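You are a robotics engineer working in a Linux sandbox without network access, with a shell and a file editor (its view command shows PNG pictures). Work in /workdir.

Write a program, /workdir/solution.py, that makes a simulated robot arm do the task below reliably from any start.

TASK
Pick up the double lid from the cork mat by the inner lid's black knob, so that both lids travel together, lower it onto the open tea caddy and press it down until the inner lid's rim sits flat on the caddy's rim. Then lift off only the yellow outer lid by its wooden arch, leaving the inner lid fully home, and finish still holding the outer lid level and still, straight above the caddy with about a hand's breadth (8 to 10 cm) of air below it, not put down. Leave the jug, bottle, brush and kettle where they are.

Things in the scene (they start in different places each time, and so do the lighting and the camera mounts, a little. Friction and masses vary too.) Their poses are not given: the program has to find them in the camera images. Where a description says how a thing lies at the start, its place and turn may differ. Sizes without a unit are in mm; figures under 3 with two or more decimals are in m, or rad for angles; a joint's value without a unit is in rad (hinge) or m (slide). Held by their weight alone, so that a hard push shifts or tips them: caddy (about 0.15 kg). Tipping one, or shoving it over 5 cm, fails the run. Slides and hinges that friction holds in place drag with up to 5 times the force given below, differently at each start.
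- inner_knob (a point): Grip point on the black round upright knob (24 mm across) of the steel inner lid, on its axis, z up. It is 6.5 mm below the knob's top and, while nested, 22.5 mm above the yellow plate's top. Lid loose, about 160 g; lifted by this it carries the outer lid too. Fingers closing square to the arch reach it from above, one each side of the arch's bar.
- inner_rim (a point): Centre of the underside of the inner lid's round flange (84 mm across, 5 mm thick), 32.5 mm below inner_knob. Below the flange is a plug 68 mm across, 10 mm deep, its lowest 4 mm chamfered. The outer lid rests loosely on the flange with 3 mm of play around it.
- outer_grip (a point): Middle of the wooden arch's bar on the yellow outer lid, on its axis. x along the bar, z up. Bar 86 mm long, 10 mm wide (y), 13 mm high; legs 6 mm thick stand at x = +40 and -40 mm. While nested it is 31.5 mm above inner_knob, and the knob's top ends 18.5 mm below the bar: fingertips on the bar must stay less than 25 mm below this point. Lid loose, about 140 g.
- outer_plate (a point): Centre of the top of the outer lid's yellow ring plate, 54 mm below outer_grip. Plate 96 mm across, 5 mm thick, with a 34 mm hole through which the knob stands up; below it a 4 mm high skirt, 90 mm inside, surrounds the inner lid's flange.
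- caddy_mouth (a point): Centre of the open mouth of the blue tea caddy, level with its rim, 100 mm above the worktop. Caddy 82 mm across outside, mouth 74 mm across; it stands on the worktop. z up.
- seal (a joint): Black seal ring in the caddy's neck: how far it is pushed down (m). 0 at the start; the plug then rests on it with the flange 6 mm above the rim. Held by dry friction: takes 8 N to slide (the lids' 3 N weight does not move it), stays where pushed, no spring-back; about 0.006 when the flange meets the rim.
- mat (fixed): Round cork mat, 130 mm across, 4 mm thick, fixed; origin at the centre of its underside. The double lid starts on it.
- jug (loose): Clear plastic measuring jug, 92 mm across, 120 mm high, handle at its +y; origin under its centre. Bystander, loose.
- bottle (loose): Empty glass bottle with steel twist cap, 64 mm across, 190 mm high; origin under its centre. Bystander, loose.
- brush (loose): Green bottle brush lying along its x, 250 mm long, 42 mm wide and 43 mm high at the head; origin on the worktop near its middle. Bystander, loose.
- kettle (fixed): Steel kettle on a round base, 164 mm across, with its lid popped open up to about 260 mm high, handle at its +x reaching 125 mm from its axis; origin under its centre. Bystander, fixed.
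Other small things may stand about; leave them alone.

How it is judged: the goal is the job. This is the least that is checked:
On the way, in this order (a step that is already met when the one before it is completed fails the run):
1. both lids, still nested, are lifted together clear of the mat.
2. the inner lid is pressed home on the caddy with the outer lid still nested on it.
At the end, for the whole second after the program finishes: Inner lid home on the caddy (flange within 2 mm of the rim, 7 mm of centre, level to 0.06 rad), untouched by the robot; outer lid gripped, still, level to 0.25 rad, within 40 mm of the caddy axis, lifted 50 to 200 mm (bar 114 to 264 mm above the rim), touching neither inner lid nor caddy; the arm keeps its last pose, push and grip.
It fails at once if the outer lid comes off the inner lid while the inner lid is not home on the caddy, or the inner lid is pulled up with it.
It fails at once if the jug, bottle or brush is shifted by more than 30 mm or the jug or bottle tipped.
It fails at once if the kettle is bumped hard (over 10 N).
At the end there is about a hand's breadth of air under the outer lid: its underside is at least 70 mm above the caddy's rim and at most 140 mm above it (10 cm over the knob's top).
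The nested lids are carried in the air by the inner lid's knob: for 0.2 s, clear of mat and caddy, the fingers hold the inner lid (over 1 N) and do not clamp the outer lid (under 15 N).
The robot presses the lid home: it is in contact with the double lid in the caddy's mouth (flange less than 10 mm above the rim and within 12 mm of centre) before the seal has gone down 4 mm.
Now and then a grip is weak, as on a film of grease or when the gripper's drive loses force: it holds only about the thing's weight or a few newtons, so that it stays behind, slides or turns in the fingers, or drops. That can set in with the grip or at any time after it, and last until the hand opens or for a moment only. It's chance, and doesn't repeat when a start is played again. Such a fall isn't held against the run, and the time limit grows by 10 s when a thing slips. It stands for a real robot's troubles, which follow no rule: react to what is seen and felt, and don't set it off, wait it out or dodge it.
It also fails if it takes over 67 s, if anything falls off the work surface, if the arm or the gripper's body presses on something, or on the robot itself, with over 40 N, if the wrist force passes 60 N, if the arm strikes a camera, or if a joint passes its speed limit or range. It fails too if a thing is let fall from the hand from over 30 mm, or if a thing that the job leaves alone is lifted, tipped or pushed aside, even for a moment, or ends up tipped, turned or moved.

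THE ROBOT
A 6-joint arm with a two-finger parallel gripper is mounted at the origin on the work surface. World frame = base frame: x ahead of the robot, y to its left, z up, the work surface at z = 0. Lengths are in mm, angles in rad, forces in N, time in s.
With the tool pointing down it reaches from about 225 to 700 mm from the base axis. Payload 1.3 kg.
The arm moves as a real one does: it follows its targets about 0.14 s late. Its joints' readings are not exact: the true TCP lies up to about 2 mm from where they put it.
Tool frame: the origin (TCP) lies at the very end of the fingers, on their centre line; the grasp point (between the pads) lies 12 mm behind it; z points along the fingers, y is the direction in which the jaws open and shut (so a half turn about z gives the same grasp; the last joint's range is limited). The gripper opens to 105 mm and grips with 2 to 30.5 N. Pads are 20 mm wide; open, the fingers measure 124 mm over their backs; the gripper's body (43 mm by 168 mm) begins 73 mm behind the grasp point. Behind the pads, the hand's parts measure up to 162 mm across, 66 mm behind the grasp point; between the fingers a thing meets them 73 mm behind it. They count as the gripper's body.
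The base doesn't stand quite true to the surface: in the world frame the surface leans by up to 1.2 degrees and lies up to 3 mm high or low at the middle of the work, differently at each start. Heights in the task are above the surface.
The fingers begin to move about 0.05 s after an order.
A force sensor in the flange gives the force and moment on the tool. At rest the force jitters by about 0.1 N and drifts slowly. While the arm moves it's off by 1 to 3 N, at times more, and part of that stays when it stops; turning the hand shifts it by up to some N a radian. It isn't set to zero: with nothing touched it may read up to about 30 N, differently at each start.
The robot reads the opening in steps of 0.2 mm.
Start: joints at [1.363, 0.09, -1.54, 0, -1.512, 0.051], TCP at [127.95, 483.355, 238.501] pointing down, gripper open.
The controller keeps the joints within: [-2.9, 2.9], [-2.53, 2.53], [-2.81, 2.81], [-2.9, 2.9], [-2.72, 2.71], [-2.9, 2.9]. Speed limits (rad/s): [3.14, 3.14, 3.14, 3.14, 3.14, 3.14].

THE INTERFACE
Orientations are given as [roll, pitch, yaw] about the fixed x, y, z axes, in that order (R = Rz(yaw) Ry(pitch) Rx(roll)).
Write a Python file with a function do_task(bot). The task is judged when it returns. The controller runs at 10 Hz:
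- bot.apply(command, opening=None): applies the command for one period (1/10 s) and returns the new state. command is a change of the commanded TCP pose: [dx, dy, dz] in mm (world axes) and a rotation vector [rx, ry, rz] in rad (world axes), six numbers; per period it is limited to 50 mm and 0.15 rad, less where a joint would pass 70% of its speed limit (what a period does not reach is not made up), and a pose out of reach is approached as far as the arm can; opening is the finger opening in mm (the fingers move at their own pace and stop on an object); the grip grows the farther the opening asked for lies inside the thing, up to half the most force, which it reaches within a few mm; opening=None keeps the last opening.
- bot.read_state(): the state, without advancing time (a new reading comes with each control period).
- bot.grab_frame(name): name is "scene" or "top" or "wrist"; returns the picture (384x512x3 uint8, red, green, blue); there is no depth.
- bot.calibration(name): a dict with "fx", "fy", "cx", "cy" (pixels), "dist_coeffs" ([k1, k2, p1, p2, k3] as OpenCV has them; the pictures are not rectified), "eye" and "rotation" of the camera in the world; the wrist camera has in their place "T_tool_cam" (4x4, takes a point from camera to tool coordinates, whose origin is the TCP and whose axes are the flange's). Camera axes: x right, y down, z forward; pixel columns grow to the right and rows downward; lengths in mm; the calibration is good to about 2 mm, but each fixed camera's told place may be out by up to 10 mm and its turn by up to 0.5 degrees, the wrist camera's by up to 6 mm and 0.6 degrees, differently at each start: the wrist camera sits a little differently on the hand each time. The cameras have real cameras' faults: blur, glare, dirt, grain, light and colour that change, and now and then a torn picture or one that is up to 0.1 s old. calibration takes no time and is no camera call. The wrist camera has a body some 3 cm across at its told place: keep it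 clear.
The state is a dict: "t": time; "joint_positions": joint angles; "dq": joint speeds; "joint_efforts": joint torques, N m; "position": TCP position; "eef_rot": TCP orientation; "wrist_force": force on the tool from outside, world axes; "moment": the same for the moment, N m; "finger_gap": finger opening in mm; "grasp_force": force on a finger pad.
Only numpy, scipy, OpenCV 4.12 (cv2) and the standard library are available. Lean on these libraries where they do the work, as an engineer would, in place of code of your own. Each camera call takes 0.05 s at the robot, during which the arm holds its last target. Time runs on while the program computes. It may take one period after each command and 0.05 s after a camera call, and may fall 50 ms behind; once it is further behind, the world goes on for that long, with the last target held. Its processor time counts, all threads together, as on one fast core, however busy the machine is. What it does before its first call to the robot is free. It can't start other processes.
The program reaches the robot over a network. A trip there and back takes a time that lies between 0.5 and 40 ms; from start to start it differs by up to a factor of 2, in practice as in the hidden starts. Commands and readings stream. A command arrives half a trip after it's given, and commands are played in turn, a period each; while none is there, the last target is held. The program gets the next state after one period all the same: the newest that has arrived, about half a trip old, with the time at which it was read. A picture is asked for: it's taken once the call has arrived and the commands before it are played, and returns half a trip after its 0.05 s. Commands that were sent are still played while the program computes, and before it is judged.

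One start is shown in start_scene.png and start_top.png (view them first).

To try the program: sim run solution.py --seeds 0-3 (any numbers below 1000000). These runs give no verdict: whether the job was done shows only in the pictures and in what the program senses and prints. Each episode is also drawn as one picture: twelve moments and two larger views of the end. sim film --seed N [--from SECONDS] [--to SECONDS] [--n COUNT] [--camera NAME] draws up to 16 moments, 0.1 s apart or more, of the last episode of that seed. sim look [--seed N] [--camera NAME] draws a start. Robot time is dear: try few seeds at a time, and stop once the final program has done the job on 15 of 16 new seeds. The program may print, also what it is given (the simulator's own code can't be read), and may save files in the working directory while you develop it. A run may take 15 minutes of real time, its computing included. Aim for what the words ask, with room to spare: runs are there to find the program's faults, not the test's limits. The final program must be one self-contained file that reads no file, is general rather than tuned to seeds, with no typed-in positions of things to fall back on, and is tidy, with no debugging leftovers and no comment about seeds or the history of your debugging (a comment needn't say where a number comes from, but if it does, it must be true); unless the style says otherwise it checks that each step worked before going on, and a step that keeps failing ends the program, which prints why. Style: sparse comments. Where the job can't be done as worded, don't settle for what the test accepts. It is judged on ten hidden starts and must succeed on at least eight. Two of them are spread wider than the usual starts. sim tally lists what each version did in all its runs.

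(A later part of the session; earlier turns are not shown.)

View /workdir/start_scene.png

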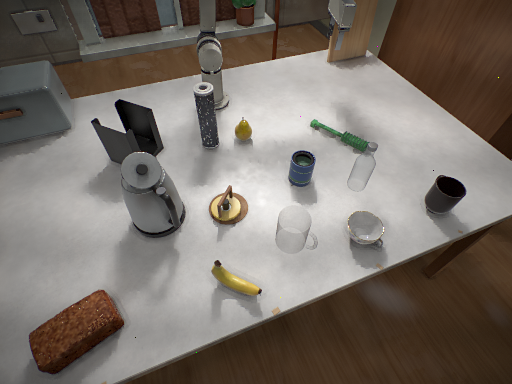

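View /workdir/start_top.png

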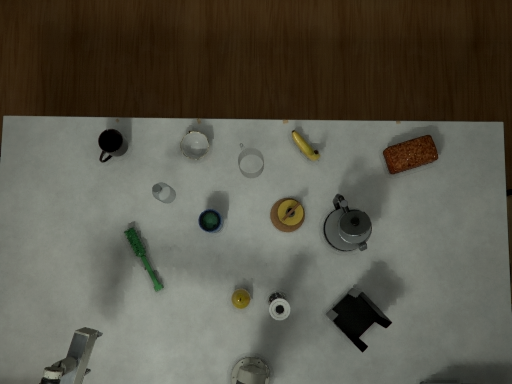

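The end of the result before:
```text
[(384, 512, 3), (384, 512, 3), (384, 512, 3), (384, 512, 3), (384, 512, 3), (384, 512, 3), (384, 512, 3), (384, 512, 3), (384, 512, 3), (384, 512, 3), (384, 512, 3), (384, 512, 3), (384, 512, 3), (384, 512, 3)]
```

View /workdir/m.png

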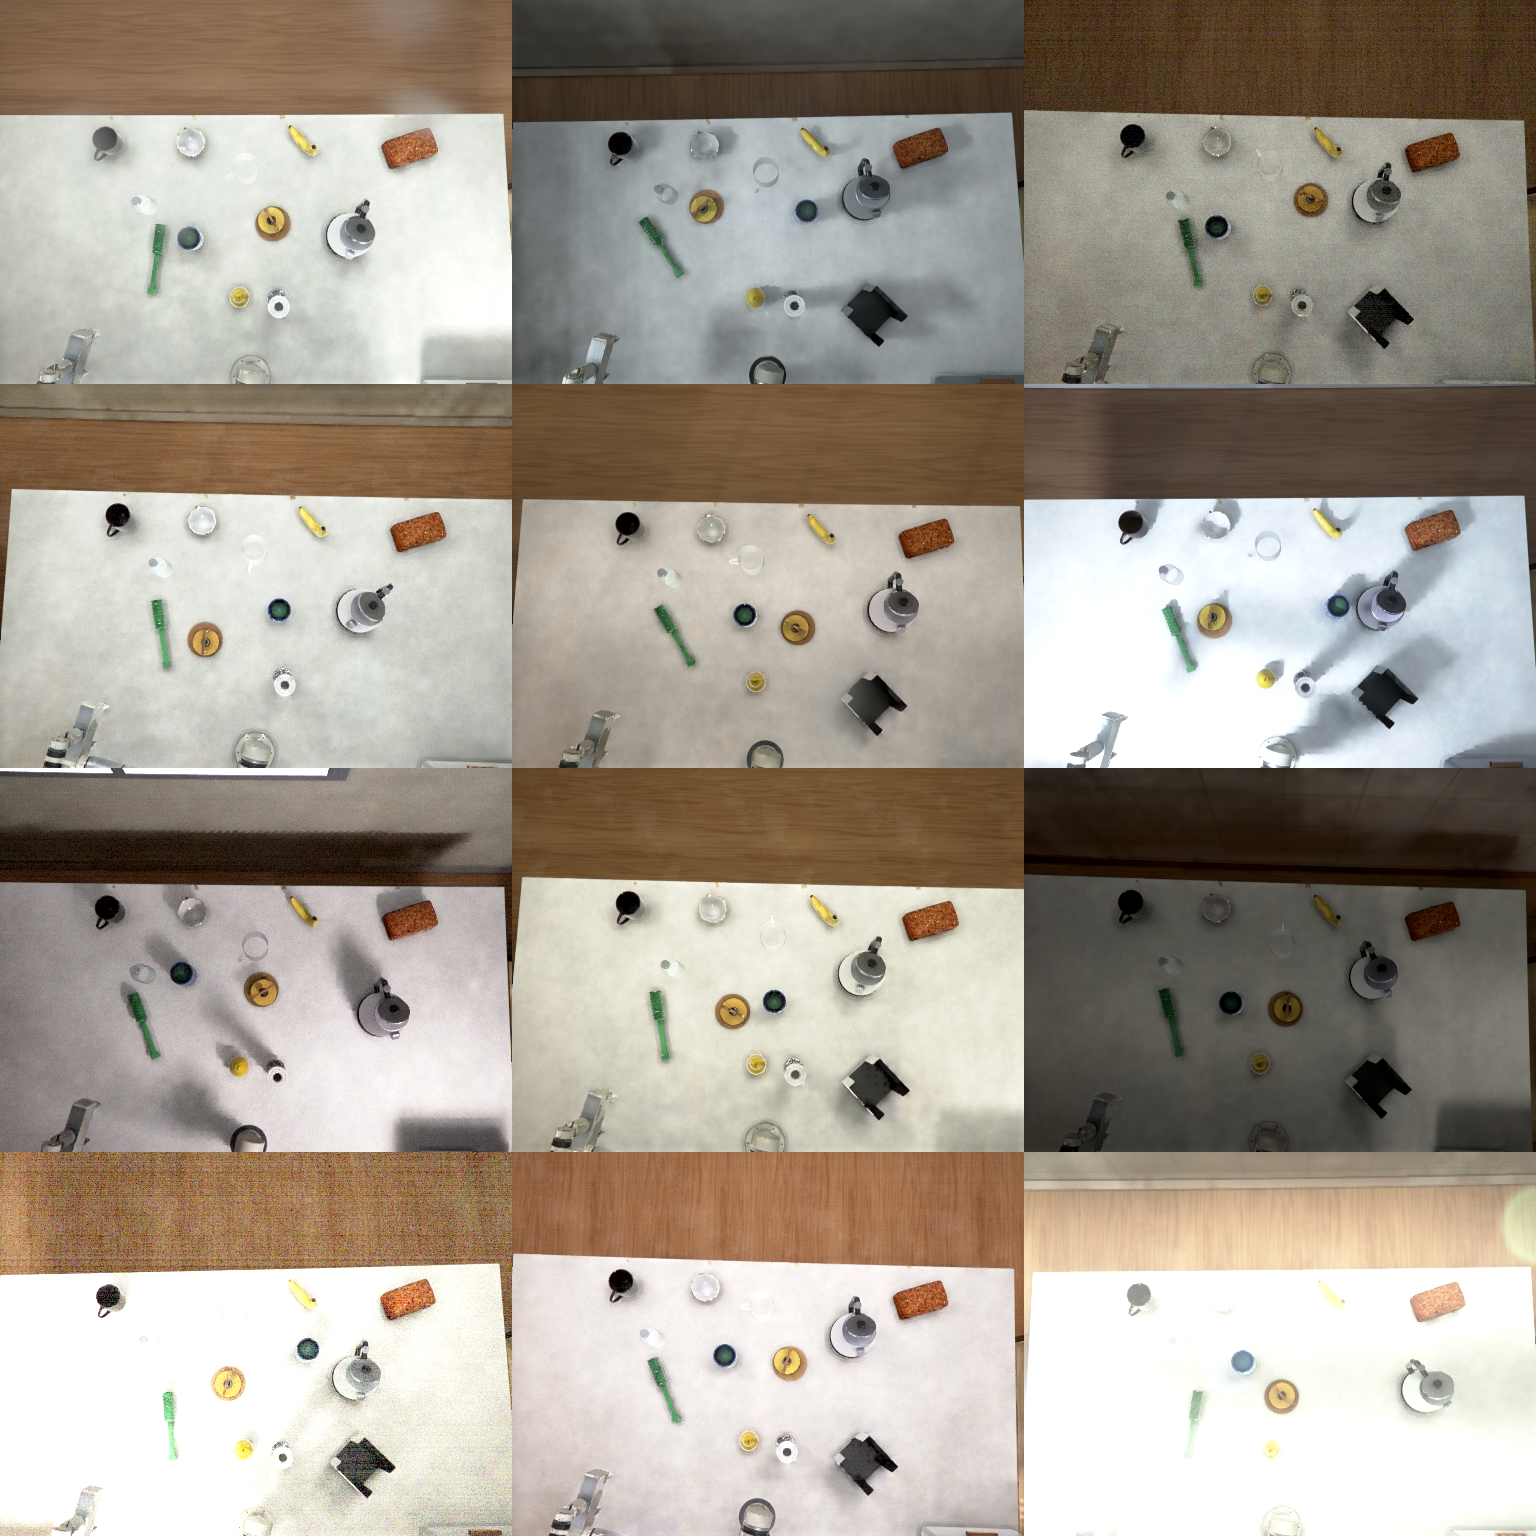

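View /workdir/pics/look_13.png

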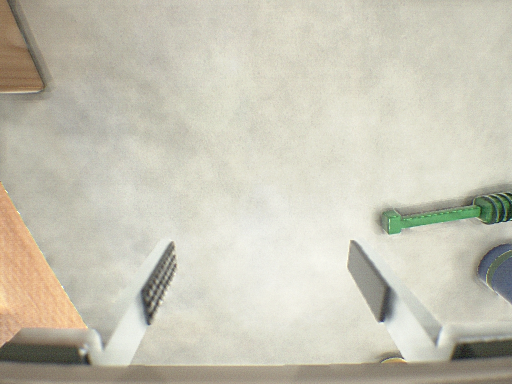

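```bash
cd /workdir; mkdir -p d; cat > ex0.py <<'E'
import numpy as np, cv2, pickle
def do_task(bot):
    print(bot.read_state())
    for n in ('top','scene','wrist'): print(n,bot.calibration(n))
    pickle.dump({n:(bot.calibration(n),bot.grab_frame(n)) for n in ('top','scene','wrist')},open('d/cal.pkl','wb'))
E
sim run ex0.py --seeds 0; for s in 0 5 9 11; do sim look --seed $s --camera scene; done
```

```text
seed 0: ran (1.48 s)
  peaks (forces smoothed over 0.04 s; joint_speed as a share of its limit): {'wrist_N': 0.01, 'joint_speed': 0.0}
  printed:
    {'t': 0.0, 'joint_positions': array([ 1.36249332e+00,  9.09458676e-02, -1.53980277e+00,  1.20631815e-04,
           -1.51149492e+00,  5.04802068e-02]), 'dq': array([ 0.000637  , -0.00019616,  0.00010376, -0.00043563, -0.00095814,
            0.00015763]), 'joint_efforts': array([ 9.51198549e-03, -9.23683975e+00,  1.01564315e+01, -3.68721382e-01,
           -2.41888760e-02,  1.22483623e-02]), 'position': array([127.9153479 , 483.33915893, 238.17544365]), 'eef_rot': array([-3.14150524e+00,  6.56150346e-04,  1.31200596e+00]), 'wrist_force': array([  9.03763917,  17.54125417, -29.39250236]), 'moment': array([ 0.45420254, -0.5517618 , -0.18911761]), 'grasp_force': 0.0, 'finger_gap': 105.16}
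    top {'fx': 480.72, 'fy': 480.72, 'cx': 265.18, 'cy': 201.26, 'dist_coeffs': array([0.0297, 0.    , 0.    , 0.    , 0.    ]), 'eye': array([ 432.30403924,  -70.94470542, 1771.88039968]), 'rotation': array([-3.03323828,  0.01064969, -1.58098565])}
    scene {'fx': 294.14399999999995, 'fy': 294.14399999999995, 'cx': 255.5, 'cy': 191.5, 'dist_coeffs': array([0., 0., 0., 0., 0.]), 'eye': array([1097.91910417, -278.62575435,  807.1634034 ]), 'rotation': array([-2.48879108, -0.01492616,  1.14462482])}
    wrist {'fx': 266.9866666666667, 'fy': 270.7733333333333, 'cx': 255.5, 'cy': 191.5, 'dist_coeffs': array([-0.0428, -0.001 ,  0.    ,  0.    ,  0.    ]), 'T_tool_cam': array([[ 9.65288839e-04, -9.51422206e-01, -3.07887731e-01,
             8.24257794e+01],
           [ 9.99999293e-01,  7.04387889e-04,  9.58524318e-04,
            -1.40681874e+00],
           [-6.95088932e-04, -3.07888438e-01,  9.51422213e-01,
            -1.45492949e+02],
           [ 0.00000000e+00,  0.00000000e+00,  0.00000000e+00,
             1.00000000e+00]])}
1 run
picture: /workdir/pics/look_15.png
picture: /workdir/pics/look_16.png
picture: /workdir/pics/look_17.png
picture: /workdir/pics/look_18.png
```

```bash
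cd /workdir; python3 -c "
import cv2,numpy as np
im=[cv2.imread(f'pics/look_{i}.png') for i in range(15,19)]
cv2.imwrite('m.png',cv2.resize(np.vstack([np.hstack(im[2*r:2*r+2]) for r in range(2)]),None,fx=1.5,fy=1.5,interpolation=cv2.INTER_CUBIC))
"
cat > ex1.py <<'E'
import numpy as np, cv2, pickle
from scipy.spatial.transform import Rotation as Ro
def do_task(bot):
    c=bot.calibration('top'); R=Ro.from_euler('xyz',c['rotation']).as_matrix()
    def w(u,v,z):
        d=R@[(u-c['cx'])/c['fx'],(v-c['cy'])/c['fy'],1]; return c['eye']+d*(z-c['eye'][2])/d[2]
    L=w(272,222,25);C=w(189,238,100);print(L,C, w(279,305,250), w(279,298,0))
    s=bot.read_state(); P=s['position'].copy(); Y=[s['eef_rot'][2]]
    log=[];tr=[]
    def go(p,y,o=None):
        p=np.array(p,float);p0=P.copy();y0=Y[0]
        n=int(max(np.linalg.norm(p-p0)/25,abs(y-y0)/.09,3))+1
        for i in range(1,n+1):
            a=i/n;a=a*a*(3-2*a);q=p0+(p-p0)*a;yy=y0+(y-y0)*a
            tr.append(bot.apply([*(q-P),0,0,yy-Y[0]],o));P[:]=q;Y[0]=yy
        for i in range(5): s=bot.apply([0]*6);tr.append(s)
        print(np.round(s['position']-P,2),np.round(s['eef_rot'],4),y,s['joint_positions'].round(2),s['wrist_force'].round(1))
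        log.append((s,{n:bot.grab_frame(n) for n in ('wrist','scene','top')}))
    go([C[0],C[1],280],0.3)
    go([C[0],C[1],170],0.3)
    go([C[0],C[1],125],0.3)
    go([L[0],L[1],200],0)
    go([L[0],L[1],110],0)
    go([L[0],L[1],110],0.6,50)
    go([L[0],L[1],110],-0.6,10)
    pickle.dump((log,tr,{n:bot.calibration(n) for n in ('wrist','scene','top')}),open('d/ex1.pkl','wb'))
E
sim run ex1.py --seeds 0
python3 -c "
import cv2,numpy as np,pickle
log,tr,c=pickle.load(open('d/ex1.pkl','rb'))
im=[l[1]['wrist'] for l in log]+[log[2][1]['scene'],log[4][1]['scene']]
cv2.imwrite('m2.png',np.vstack([np.hstack(im[3*r:3*r+3]) for r in range(3)])[...,::-1])
"
```

View /workdir/m.png

View /workdir/m2.png

```text
seed 0: ran (12.77 s, 0.05 s of it while the program computed)
  peaks (forces smoothed over 0.04 s; joint_speed as a share of its limit): {'wrist_N': 1.23, 'joint_speed': 0.41}
  printed:
    [546.34812402 -78.31455815  25.        ] [488.91915247 211.08403224 100.        ] [272.94101087 -96.10652443 250.        ] [ 271.71557855 -100.57170242    0.        ]
    [-0.24  0.27  0.38] [-3.1415 -0.      0.3006] 0.3 [ 0.46  0.19 -1.34  0.   -1.61  0.15] [ 13.5  14.  -29.8]
    [0.45 0.28 1.17] [-3.1412e+00 -1.5000e-03  3.0000e-01] 0.3 [ 0.45  0.21 -1.55  0.   -1.38  0.15] [ 13.7  13.5 -29.2]
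    [0.18 0.08 0.42] [ 3.1416e+00 -3.0000e-04  3.0010e-01] 0.3 [ 0.45  0.25 -1.61 -0.   -1.29  0.15] [ 13.8  13.6 -29.5]
    [-0.15  0.45  0.16] [3.1416e+00 4.0000e-04 7.0000e-04] 0 [-0.1   0.26 -1.43 -0.   -1.45 -0.1 ] [ 14.3  11.8 -29.6]
    [ 0.64 -0.07  1.23] [ 3.1414e+00 -1.6000e-03 -0.0000e+00] 0 [-0.1   0.32 -1.56 -0.   -1.27 -0.1 ] [ 14.5  11.9 -29.4]
    [ 0.05 -0.01  0.27] [-3.1416e+00  1.0000e-04  5.9990e-01] 0.6 [-0.1   0.32 -1.56 -0.   -1.27 -0.7 ] [ 12.9  15.4 -29. ]
    [-0.09 -0.01  0.04] [ 3.1413e+00  3.0000e-04 -5.9980e-01] -0.6 [-0.1   0.32 -1.56 -0.   -1.27  0.5 ] [ 13.7   7.7 -29.3]
seed 0 drawn, picture: /workdir/pics/film_2_0.png
1 run
```

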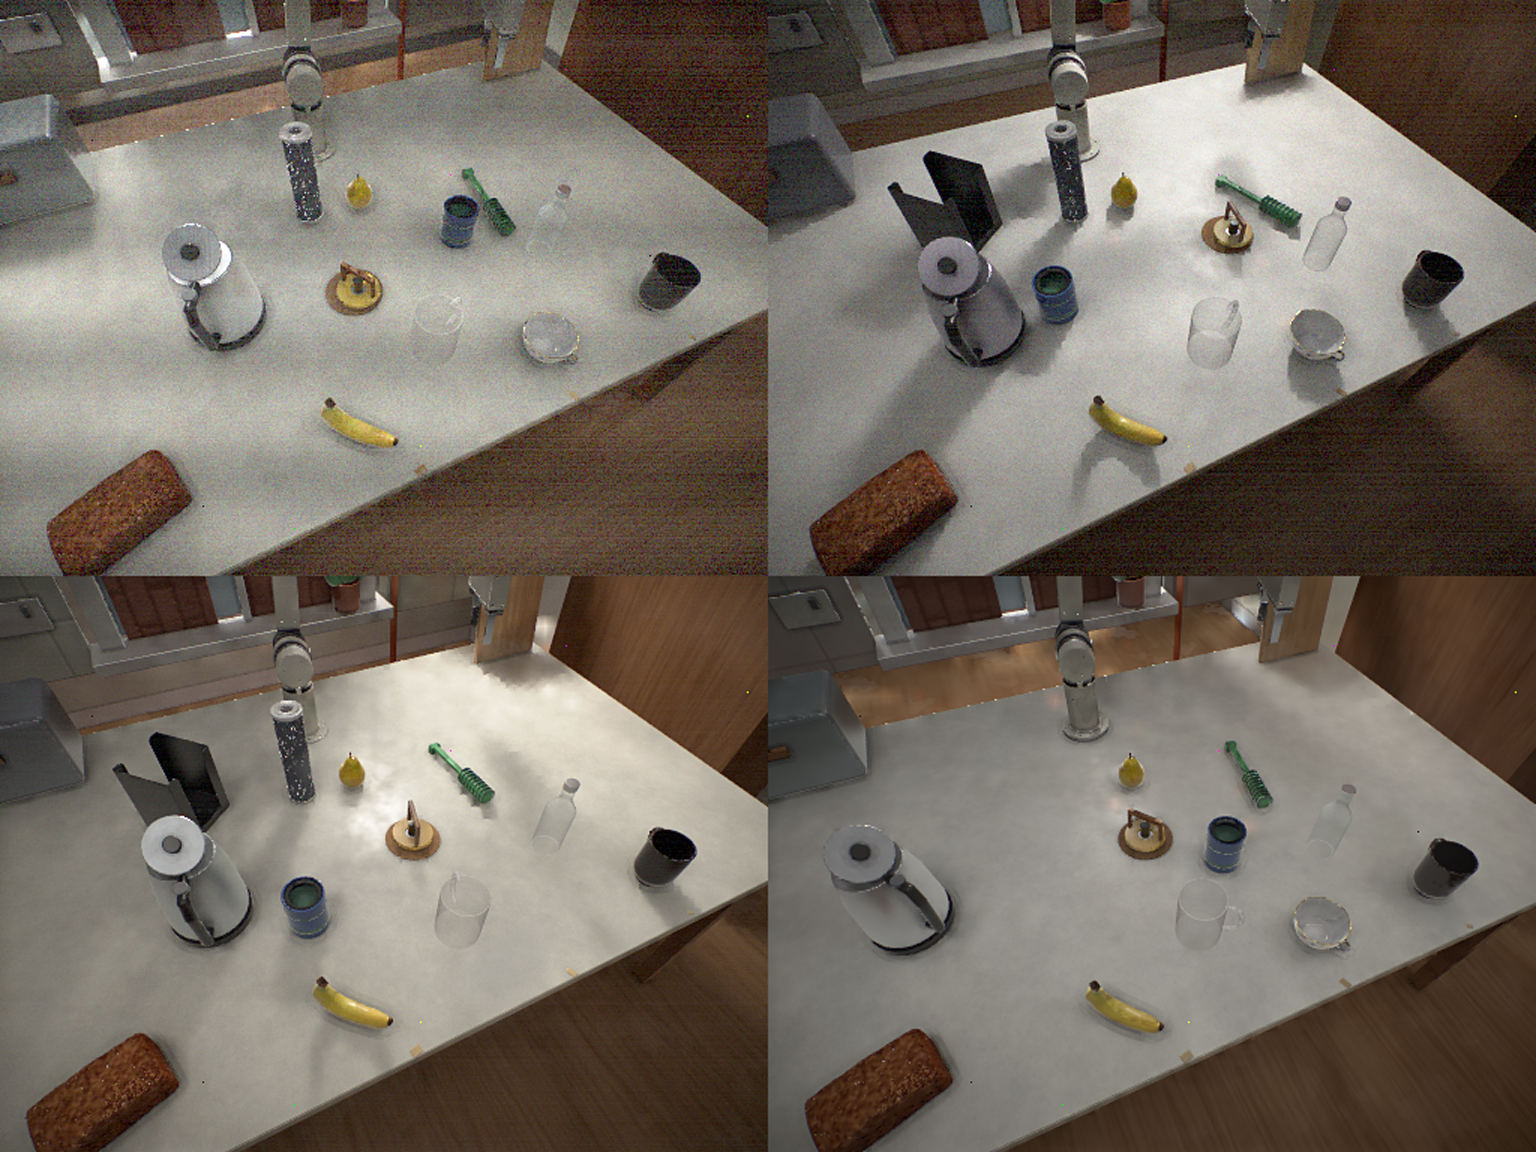

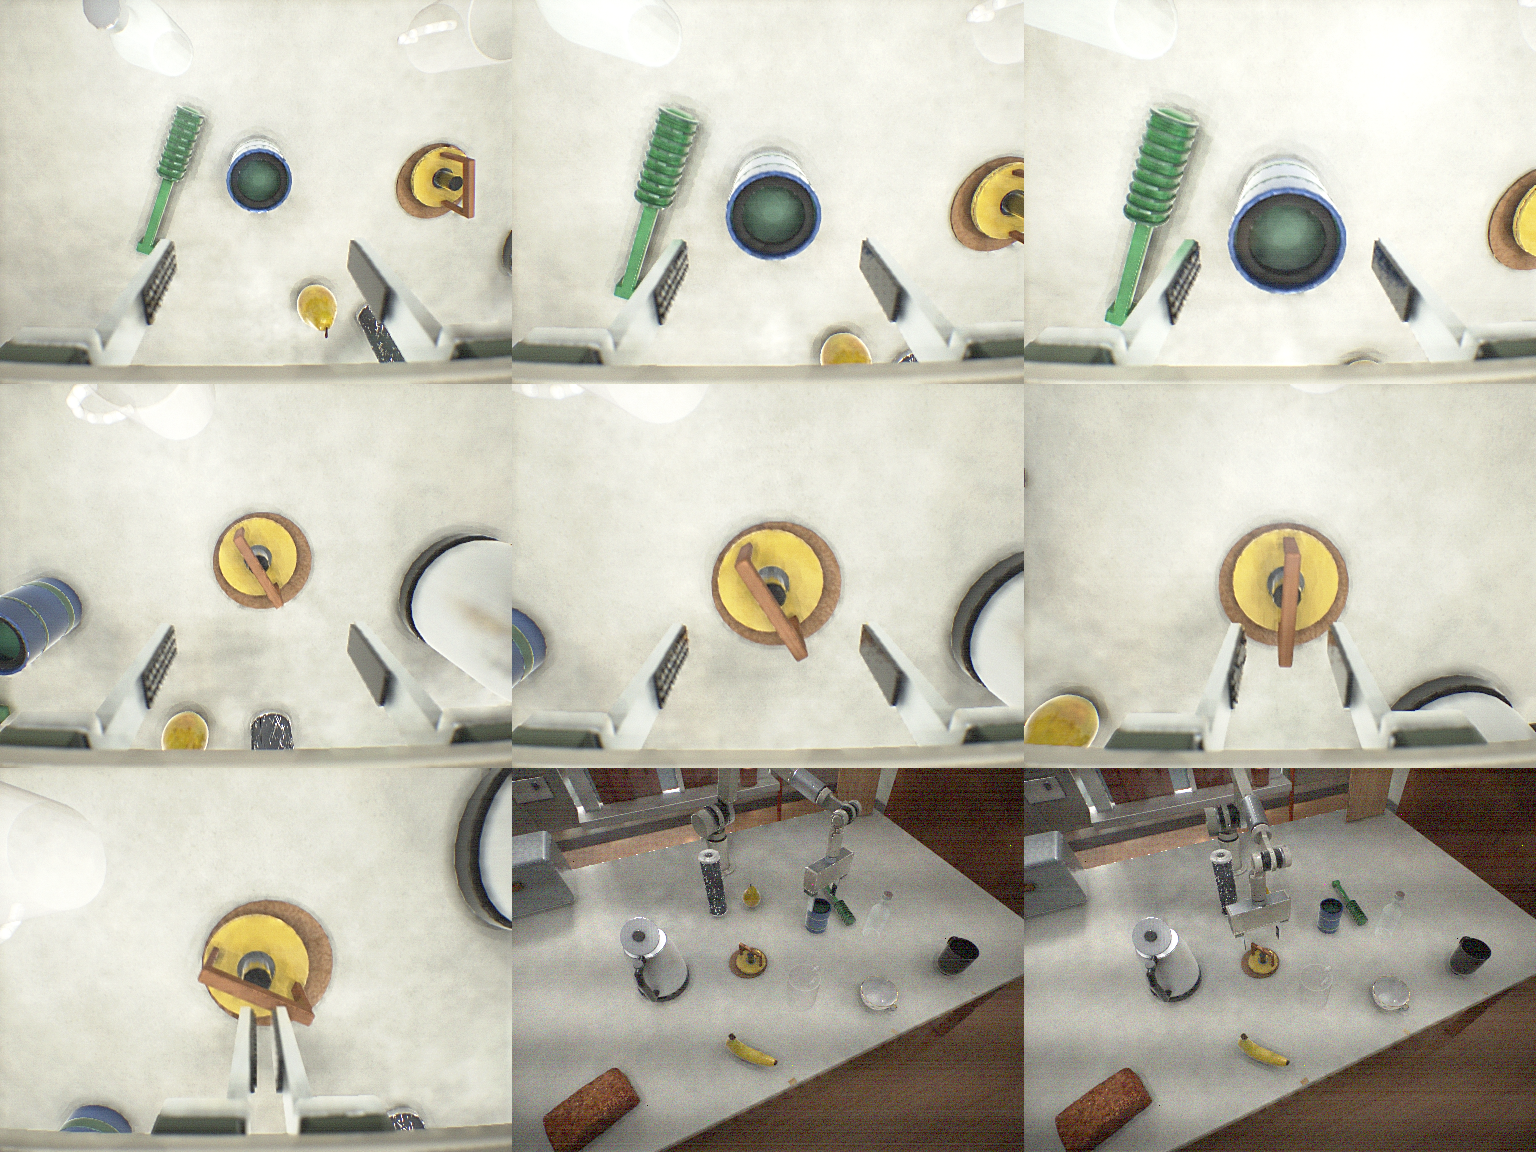

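```bash
cd /workdir; mkdir -p L; time (for s in $(seq 0 59); do for c in top scene; do p=$(sim look --seed $s --camera $c | sed 's/picture: //'); mv $p L/${c}_$s.png; done; done); python3 -c "
import cv2,numpy as np,pickle
log,tr,c=pickle.load(open('d/ex1.pkl','rb'))
im=[cv2.resize(log[i][1]['wrist'][120:300,170:350],None,fx=4,fy=4,interpolation=cv2.INTER_CUBIC) for i in (1,4,5,6)]
cv2.imwrite('m2.png',np.vstack([np.hstack(im[2*r:2*r+2]) for r in range(2)])[...,::-1])
im=[cv2.imread(f'L/top_{i}.png')[130:330,110:420] for i in range(12,60)]
cv2.imwrite('m.png',np.vstack([np.hstack(im[6*r:6*r+6]) for r in range(8)]))
"; sim tally
```

View /workdir/m.png

View /workdir/m2.png

```text
version 1, ex0.py: 1 runs, on seeds 0; peak wrist force 0 N, highest fall 0 mm, largest shift of a thing to be left alone 0 mm
version 2, ex1.py: 1 runs, on seeds 0; peak wrist force 1 N, highest fall 0 mm, largest shift of a thing to be left alone 0 mm
The program as it stands hasn't run.

real	7m35.802s
user	0m5.267s
sys	0m3.466s
```

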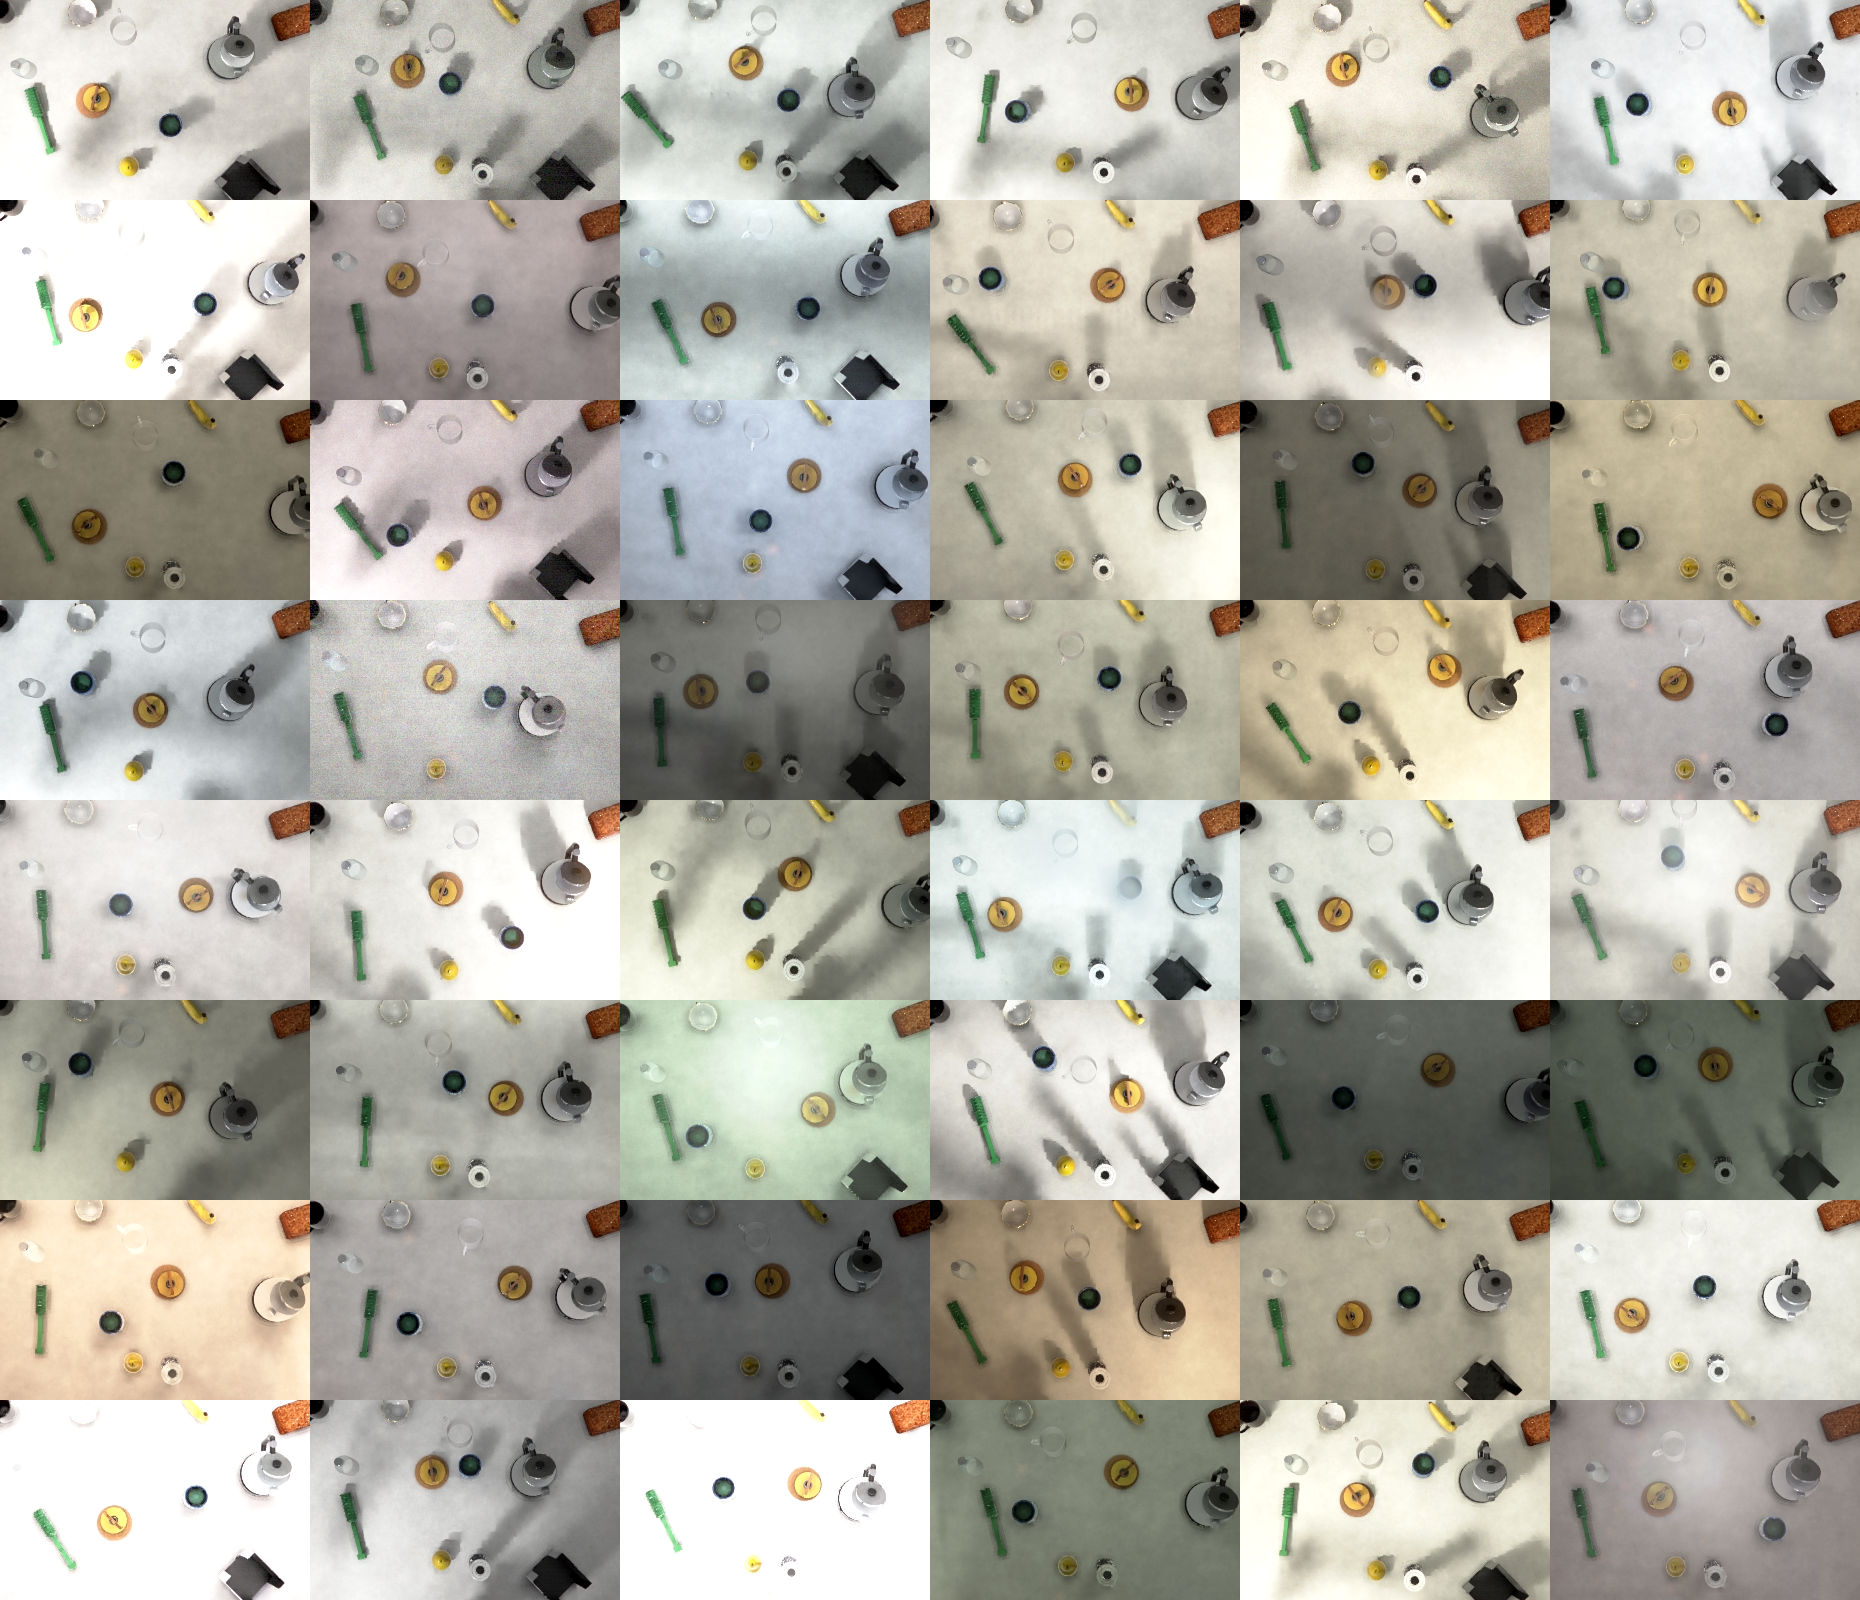

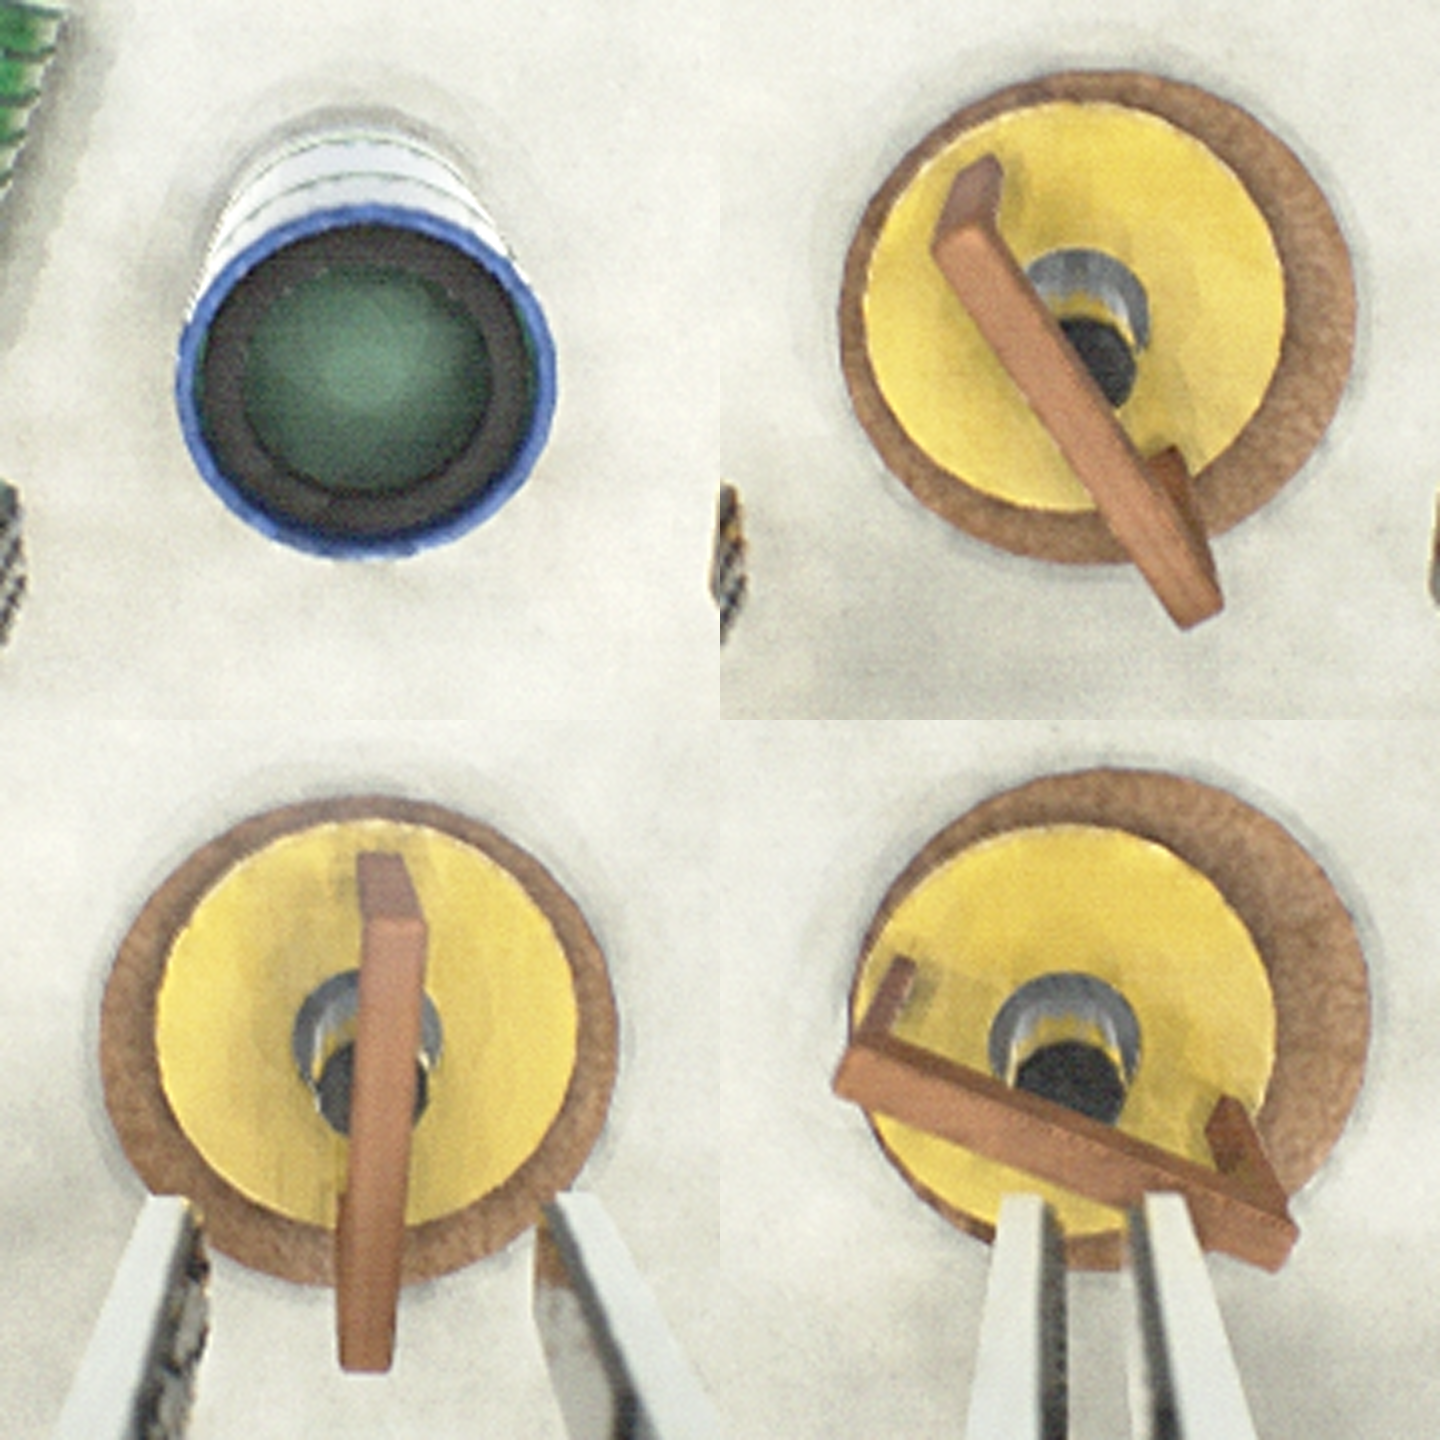

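```bash
cd /workdir; cat > vis.py <<'E'
import cv2
import numpy as np
from scipy.optimize import least_squares
from scipy.spatial.transform import Rotation

cv2.setNumThreads(1)

PLATE_R, PLATE_Z = 48.0, 24.0
RIM_R, MOUTH_R, RIM_Z = 41.0, 37.0, 100.0
KETTLE_R = 82.0
REACH = (225.0, 720.0)


class View:
    """A white-balanced picture and the pose of the camera that took it."""

    def __init__(self, image, calib, pose):
        self.K = np.array([[calib["fx"], 0, calib["cx"]], [0, calib["fy"], calib["cy"]], [0, 0, 1]])
        self.dist = np.asarray(calib["dist_coeffs"], float)
        self.pose = pose
        worktop = np.median(image[130:300:4, 100:420:4].reshape(-1, 3), axis=0)
        self.rgb = image.astype(np.float32) / np.maximum(worktop, 10).astype(np.float32)

    def project(self, points):
        local = (points.reshape(-1, 3) - self.pose[:3, 3]) @ self.pose[:3, :3]
        pixels = cv2.projectPoints(local, np.zeros(3), np.zeros(3), self.K, self.dist)[0]
        return pixels.reshape(*points.shape[:-1], 2).astype(np.float32)

    def plane(self, corner, size, cell, z):
        """The picture laid on a level plane: columns run along x, rows along y."""
        grid = np.array([[cell, 0, corner[0]], [0, cell, corner[1]], [0, 0, z]])
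        grid[:, 2] -= self.pose[:3, 3]
        maps = cv2.initUndistortRectifyMap(
            self.K, self.dist, np.linalg.inv(self.pose[:3, :3].T @ grid), np.eye(3), size, cv2.CV_32FC1)
        return cv2.remap(self.rgb, *maps, cv2.INTER_LINEAR, borderValue=(1, 1, 1))


def yellowness(rgb):
    r, g, b = np.moveaxis(rgb, -1, 0)
    return (np.minimum(r, g) - b - 0.5 * np.abs(r - g)) / (r + g + b + 0.15)


def blueness(rgb):
    r, g, b = np.moveaxis(rgb, -1, 0)
    return (b - r - 0.7 * np.maximum(g - b, 0)) / (r + g + b + 0.15)


def ring_mean(plane, inner, outer, cell):
    n = int(outer / cell) + 1
    radius = np.hypot(*np.mgrid[-n:n + 1, -n:n + 1]) * cell
    kernel = ((radius >= inner) & (radius <= outer)).astype(np.float32)
    return cv2.filter2D(plane, -1, kernel / kernel.sum())


def lid_score(rgb, cell):
    yellow = np.clip(yellowness(rgb), 0, 0.12)
    return ring_mean(yellow, 28, 47, cell) - ring_mean(yellow, 68, 85, cell)


def caddy_score(rgb, cell):
    blue = np.clip(blueness(rgb), 0, 0.15)
    return ring_mean(blue, 0, 43, cell) - ring_mean(blue, 60, 80, cell)


def kettle_score(rgb, cell):
    """Share of a circle on which the kettle's thin dark base shows."""
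    grey = np.log(rgb.max(axis=2) + 0.05)
    line = cv2.morphologyEx(grey, cv2.MORPH_BLACKHAT, cv2.getStructuringElement(cv2.MORPH_ELLIPSE, (9, 9)))
    line = np.clip(line, 0, 0.5)
    return ring_mean(line, KETTLE_R - 8, KETTLE_R + 2, cell) - ring_mean(line, KETTLE_R + 8, KETTLE_R + 24, cell)
E
cat > t1.py <<'E'
from vis import *
import pickle
cal=pickle.load(open('d/cal.pkl','rb'))
def pose(c):
    T=np.eye(4);T[:3,:3]=Rotation.from_euler('xyz',c['rotation']).as_matrix();T[:3,3]=c['eye'];return T
cell=4;corner=(100,-650);size=(175,325)
X,Y=np.meshgrid(corner[0]+cell*np.arange(size[0]),corner[1]+cell*np.arange(size[1]))
ok=(np.hypot(X,Y)>225)&(np.hypot(X,Y)<800)
ims=[]
for s in range(60):
    out=f'{s:2d}'
    V={n:View(cv2.imread(f'L/{n}_{s}.png')[...,::-1],cal[n][0],pose(cal[n][0])) for n in('top','scene')}
    for f,z in((lid_score,24),(caddy_score,70),(kettle_score,12)):
        P=[]
        for n in V:
            S=f(cv2.GaussianBlur(V[n].plane(corner,size,cell,z),(0,0),.7),cell)*ok
            i=np.argmax(S);p=np.array([X.flat[i],Y.flat[i]]);P.append(p)
            S2=S*(np.hypot(X-p[0],Y-p[1])>90)
            out+=f' {S.max():.3f}/{S2.max():.3f}'
        d=np.linalg.norm(P[0]-P[1])
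        out+=f' {P[0]} d={d:3.0f}{"!!" if d>90 else "  "}|'
    print(out)
E
python3 t1.py
```

```text
Traceback (most recent call last):
  File "/workdir/t1.py", line 16, in <module>
    S=f(cv2.GaussianBlur(V[n].plane(corner,size,cell,z),(0,0),.7),cell)*ok
                         ~~~~~~~~~~^^^^^^^^^^^^^^^^^^^^
  File "/workdir/vis.py", line 32, in plane
    grid[:, 2] -= self.pose[:3, 3]
numpy._core._exceptions._UFuncOutputCastingError: Cannot cast ufunc 'subtract' output from dtype('float64') to dtype('int64') with casting rule 'same_kind'
```

```bash
cd /workdir; sed -i 's/\[0, 0, z\]\])/[0, 0, z]], float)/' vis.py; python3 t1.py
```

```text
 0 0.108/0.040 0.086/0.065 [552 -74] d=  8  | 0.038/0.016 0.067/0.029 [492 218] d= 16  | 0.100/0.078 0.200/0.118 [ 496 -350] d= 16  |
 1 0.106/0.043 0.084/0.072 [600 214] d=  9  | 0.047/0.016 0.064/0.026 [ 584 -158] d= 38  | 0.132/0.094 0.217/0.099 [ 636 -370] d= 16  |
 2 0.109/0.039 0.070/0.067 [ 628 -130] d= 17  | 0.044/0.015 0.070/0.043 [532 206] d=  9  | 0.182/0.140 0.171/0.122 [ 616 -362] d= 20  |
 3 0.090/0.004 0.077/0.031 [420 166] d= 62  | 0.077/0.016 0.064/0.031 [ 528 -102] d= 28  | 0.139/0.088 0.178/0.101 [ 520 -386] d= 38  |
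 4 0.111/0.039 0.061/0.051 [ 468 -118] d=240!!| 0.050/0.017 0.050/0.020 [516  62] d= 48  | 0.164/0.110 0.207/0.097 [ 528 -458] d= 24  |
 5 0.108/0.040 0.071/0.053 [508 226] d=326!!| 0.072/0.021 0.084/0.025 [ 544 -226] d= 12  | 0.152/0.105 0.218/0.130 [ 540 -374] d= 28  |
 6 0.110/0.047 0.093/0.069 [544 -42] d= 20  | 0.068/0.010 0.090/0.017 [608 242] d= 32  | 0.172/0.101 0.207/0.103 [ 460 -466] d= 28  |
 7 0.107/0.040 0.088/0.065 [472 110] d= 57  | 0.057/0.010 0.062/0.019 [504 -42] d= 20  | 0.154/0.100 0.190/0.108 [ 600 -350] d= 34  |
 8 0.117/0.047 0.100/0.063 [480 -38] d= 20  | 0.058/0.026 0.069/0.050 [500 154] d= 23  | 0.176/0.122 0.202/0.135 [ 592 -346] d= 14  |
 9 0.111/0.049 0.069/0.048 [512  82] d=279!!| 0.040/0.007 0.063/0.022 [ 632 -206] d= 23  | 0.118/0.115 0.199/0.099 [ 528 -374] d= 22  |
10 0.110/0.040 0.084/0.052 [592 -90] d= 53  | 0.064/0.021 0.078/0.023 [612 134] d= 51  | 0.160/0.120 0.175/0.072 [ 100 -306] d=553!!|
11 0.072/0.028 0.066/0.054 [468 -26] d=228!!| 0.072/0.000 0.070/0.038 [592 114] d= 36  | 0.116/0.067 0.224/0.147 [ 484 -534] d= 13  |
12 0.108/0.047 0.068/0.044 [528 162] d=291!!| 0.050/0.009 0.080/0.009 [ 428 -106] d= 22  | 0.167/0.106 0.191/0.073 [ 672 -326] d= 13  |
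13 0.104/0.042 0.063/0.061 [636 158] d=380!!| 0.053/0.010 0.070/0.012 [576  -2] d= 37  | 0.134/0.103 0.215/0.098 [ 640 -362] d= 14  |
14 0.109/0.046 0.063/0.052 [660  58] d=432!!| 0.048/0.009 0.081/0.014 [516 -98] d= 22  | 0.176/0.137 0.231/0.101 [ 536 -322] d= 42  |
15 0.113/0.045 0.108/0.070 [ 548 -214] d= 16  | 0.029/0.006 0.061/0.013 [480 190] d= 23  | 0.169/0.089 0.178/0.116 [ 524 -462] d=  6  |
16 0.110/0.047 0.039/0.030 [640 134] d=413!!| 0.057/0.014 0.039/0.011 [ 596 -214] d= 30  | 0.122/0.091 0.172/0.106 [ 456 -406] d= 22  |
17 0.107/0.043 0.081/0.067 [ 480 -146] d= 16  | 0.059/0.010 0.086/0.024 [504 186] d= 14  | 0.141/0.105 0.282/0.083 [ 596 -390] d= 23  |
18 0.113/0.045 0.044/0.038 [460 202] d=262!!| 0.039/0.012 0.059/0.017 [ 500 -226] d= 16  | 0.182/0.127 0.209/0.144 [ 576 -470] d= 23  |
19 0.099/0.043 0.087/0.065 [608 182] d= 11  | 0.047/0.017 0.072/0.023 [ 496 -114] d= 52  | 0.177/0.082 0.184/0.089 [ 480 -510] d= 18  |
20 0.100/0.002 0.096/0.028 [448 158] d= 52  | 0.089/0.022 0.065/0.028 [ 488 -166] d= 36  | 0.152/0.132 0.234/0.098 [ 604 -370] d= 18  |
21 0.102/0.044 0.038/0.006 [ 572 -142] d=374!!| 0.065/0.015 0.045/0.015 [596 282] d= 43  | 0.151/0.091 0.133/0.051 [ 512 -350] d= 34  |
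22 0.048/0.041 0.100/0.073 [552 -22] d= 36  | 0.058/0.021 0.027/0.014 [ 568 -158] d= 29  | 0.185/0.078 0.149/0.101 [ 508 -526] d= 39  |
23 0.115/0.045 0.104/0.069 [556 -70] d= 18  | 0.071/0.015 0.104/0.045 [564 270] d= 37  | 0.116/0.089 0.195/0.165 [ 520 -430] d= 17  |
24 0.114/0.045 0.090/0.066 [428 190] d= 27  | 0.038/0.009 0.049/0.022 [ 616 -118] d= 18  | 0.191/0.082 0.220/0.104 [ 468 -542] d=  0  |
25 0.110/0.046 0.069/0.052 [ 500 -118] d= 37  | 0.032/0.011 0.026/0.011 [396 182] d= 34  | 0.137/0.105 0.160/0.070 [ 612 -350] d= 49  |
26 0.072/0.035 0.064/0.057 [ 600 -158] d=412!!| 0.066/0.031 0.066/0.016 [444   2] d= 20  | 0.169/0.104 0.207/0.122 [ 564 -494] d= 22  |
27 0.102/0.043 0.088/0.064 [600 -14] d= 24  | 0.051/0.013 0.052/0.018 [ 640 -214] d= 31  | 0.159/0.083 0.226/0.079 [ 484 -394] d= 36  |
28 0.108/0.045 0.077/0.069 [ 556 -142] d= 32  | 0.065/0.024 0.064/0.023 [648  62] d= 23  | 0.167/0.097 0.214/0.111 [ 508 -350] d= 32  |
29 0.112/0.042 0.017/0.011 [ 508 -286] d=418!!| 0.030/0.015 0.026/0.019 [384 218] d= 61  | 0.156/0.091 0.155/0.073 [ 480 -470] d= 46  |
30 0.113/0.047 0.072/0.067 [484 -38] d= 33  | 0.080/0.006 0.087/0.006 [580 206] d= 56  | 0.155/0.098 0.221/0.119 [ 520 -322] d= 22  |
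31 0.083/0.034 0.087/0.063 [604  42] d=  6  | 0.042/0.013 0.055/0.010 [ 528 -158] d= 57  | 0.103/0.065 0.191/0.093 [ 460 -318] d= 39  |
32 0.079/0.045 0.092/0.068 [552 218] d= 47  | 0.010/0.009 0.090/0.023 [100 582] d=745!!| 0.137/0.124 0.194/0.085 [ 100 -350] d=404!!|
33 0.115/0.047 0.106/0.066 [552 178] d= 47  | 0.073/0.011 0.078/0.026 [ 592 -138] d= 11  | 0.171/0.101 0.178/0.122 [ 504 -326] d= 28  |
34 0.109/0.047 0.094/0.068 [ 636 -230] d= 12  | 0.026/0.017 0.089/0.021 [476 106] d= 26  | 0.160/0.083 0.180/0.106 [ 528 -394] d= 18  |
35 0.104/0.039 0.070/0.062 [592  62] d=  4  | 0.057/0.013 0.032/0.018 [ 428 -302] d= 29  | 0.124/0.099 0.202/0.083 [ 604 -346] d=  4  |
36 0.071/0.035 0.061/0.055 [ 528 -202] d=326!!| 0.030/0.011 0.065/0.019 [500  70] d= 59  | 0.115/0.076 0.201/0.102 [ 528 -402] d= 41  |
37 0.103/0.048 0.102/0.068 [552  26] d= 32  | 0.014/0.009 0.092/0.017 [100 554] d=830!!| 0.114/0.065 0.170/0.109 [ 584 -406] d= 18  |
38 0.113/0.051 0.058/0.029 [ 612 -130] d= 34  | 0.026/0.018 0.041/0.015 [488  22] d= 22  | 0.200/0.094 0.164/0.074 [ 492 -522] d= 20  |
39 0.099/0.043 0.069/0.059 [472 250] d= 20  | 0.020/0.018 0.052/0.023 [ 560 -210] d= 52  | 0.200/0.132 0.191/0.087 [ 540 -450] d= 29  |
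40 0.102/0.045 0.102/0.072 [476 162] d= 40  | 0.059/0.010 0.070/0.016 [ 476 -162] d= 29  | 0.161/0.095 0.169/0.115 [ 512 -318] d= 37  |
41 0.045/0.029 0.073/0.031 [ 556 -222] d=402!!| 0.030/0.011 0.080/0.018 [672  62] d= 14  | 0.108/0.092 0.218/0.123 [ 552 -438] d= 12  |
42 0.102/0.049 0.068/0.059 [ 524 -102] d=351!!| 0.069/0.016 0.081/0.022 [648 210] d= 45  | 0.131/0.107 0.210/0.131 [ 456 -330] d= 43  |
43 0.116/0.043 0.058/0.048 [ 524 -194] d=329!!| 0.057/0.014 0.048/0.017 [580 -14] d= 30  | 0.197/0.104 0.204/0.113 [ 520 -406] d= 16  |
44 0.049/0.035 0.042/0.026 [ 484 -198] d=310!!| 0.025/0.010 0.035/0.009 [392 222] d= 84  | 0.093/0.088 0.129/0.052 [ 100 -338] d=472!!|
45 0.111/0.050 0.102/0.076 [ 536 -206] d= 20  | 0.052/0.014 0.085/0.026 [668  94] d= 22  | 0.194/0.130 0.183/0.125 [ 576 -454] d= 23  |
46 0.110/0.044 0.071/0.070 [ 632 -202] d=492!!| 0.112/0.031 0.081/0.039 [528 130] d= 20  | 0.193/0.083 0.193/0.112 [ 512 -522] d= 60  |
47 0.111/0.049 0.088/0.071 [644 -86] d=  8  | 0.067/0.016 0.078/0.017 [640 158] d= 18  | 0.195/0.100 0.253/0.102 [ 572 -446] d= 16  |
48 0.090/0.039 0.066/0.062 [ 576 -106] d= 41  | 0.026/0.023 0.065/0.054 [696 382] d=362!!| 0.154/0.066 0.208/0.144 [ 516 -482] d= 47  |
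49 0.110/0.040 0.072/0.065 [ 572 -230] d= 36  | 0.066/0.013 0.058/0.029 [436 150] d= 43  | 0.136/0.109 0.207/0.098 [ 520 -458] d= 46  |
50 0.115/0.043 0.065/0.060 [588 -34] d=348!!| 0.077/0.023 0.063/0.018 [576 154] d= 23  | 0.165/0.130 0.171/0.083 [ 624 -342] d= 18  |
51 0.116/0.048 0.089/0.074 [600 166] d= 43  | 0.021/0.018 0.037/0.016 [628 378] d=459!!| 0.159/0.075 0.199/0.094 [ 468 -322] d= 13  |
52 0.108/0.020 0.075/0.029 [460 106] d= 31  | 0.035/0.022 0.053/0.032 [ 528 -102] d= 43  | 0.159/0.119 0.198/0.117 [ 552 -378] d= 17  |
53 0.101/0.041 0.093/0.062 [472 214] d= 37  | 0.044/0.016 0.051/0.019 [564 -50] d= 39  | 0.113/0.066 0.202/0.088 [ 528 -338] d= 31  |
54 0.113/0.004 0.102/0.024 [444  98] d= 32  | 0.042/0.003 0.073/0.013 [ 528 -198] d= 28  | 0.132/0.119 0.188/0.121 [ 100 -338] d=515!!|
55 0.112/0.046 0.060/0.059 [624  66] d= 23  | 0.060/0.008 0.050/0.017 [640 -70] d= 36  | 0.177/0.131 0.181/0.112 [ 608 -298] d=  9  |
56 0.110/0.033 0.052/0.019 [ 572 -170] d=383!!| 0.034/0.003 0.037/0.014 [560 130] d= 34  | 0.082/0.065 0.078/0.054 [ 524 -362] d= 23  |
57 0.118/0.042 0.095/0.062 [ 620 -190] d= 34  | 0.048/0.011 0.072/0.032 [480 166] d= 54  | 0.165/0.096 0.204/0.114 [ 500 -490] d= 68  |
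58 0.101/0.048 0.071/0.024 [532  86] d=278!!| 0.033/0.013 0.054/0.020 [ 640 -154] d= 54  | 0.133/0.086 0.226/0.144 [ 592 -370] d= 36  |
59 0.051/0.036 0.059/0.042 [536 114] d= 41  | 0.025/0.017 0.034/0.019 [ 412 -290] d= 37  | 0.068/0.054 0.138/0.080 [ 588 -366] d= 28  |
```

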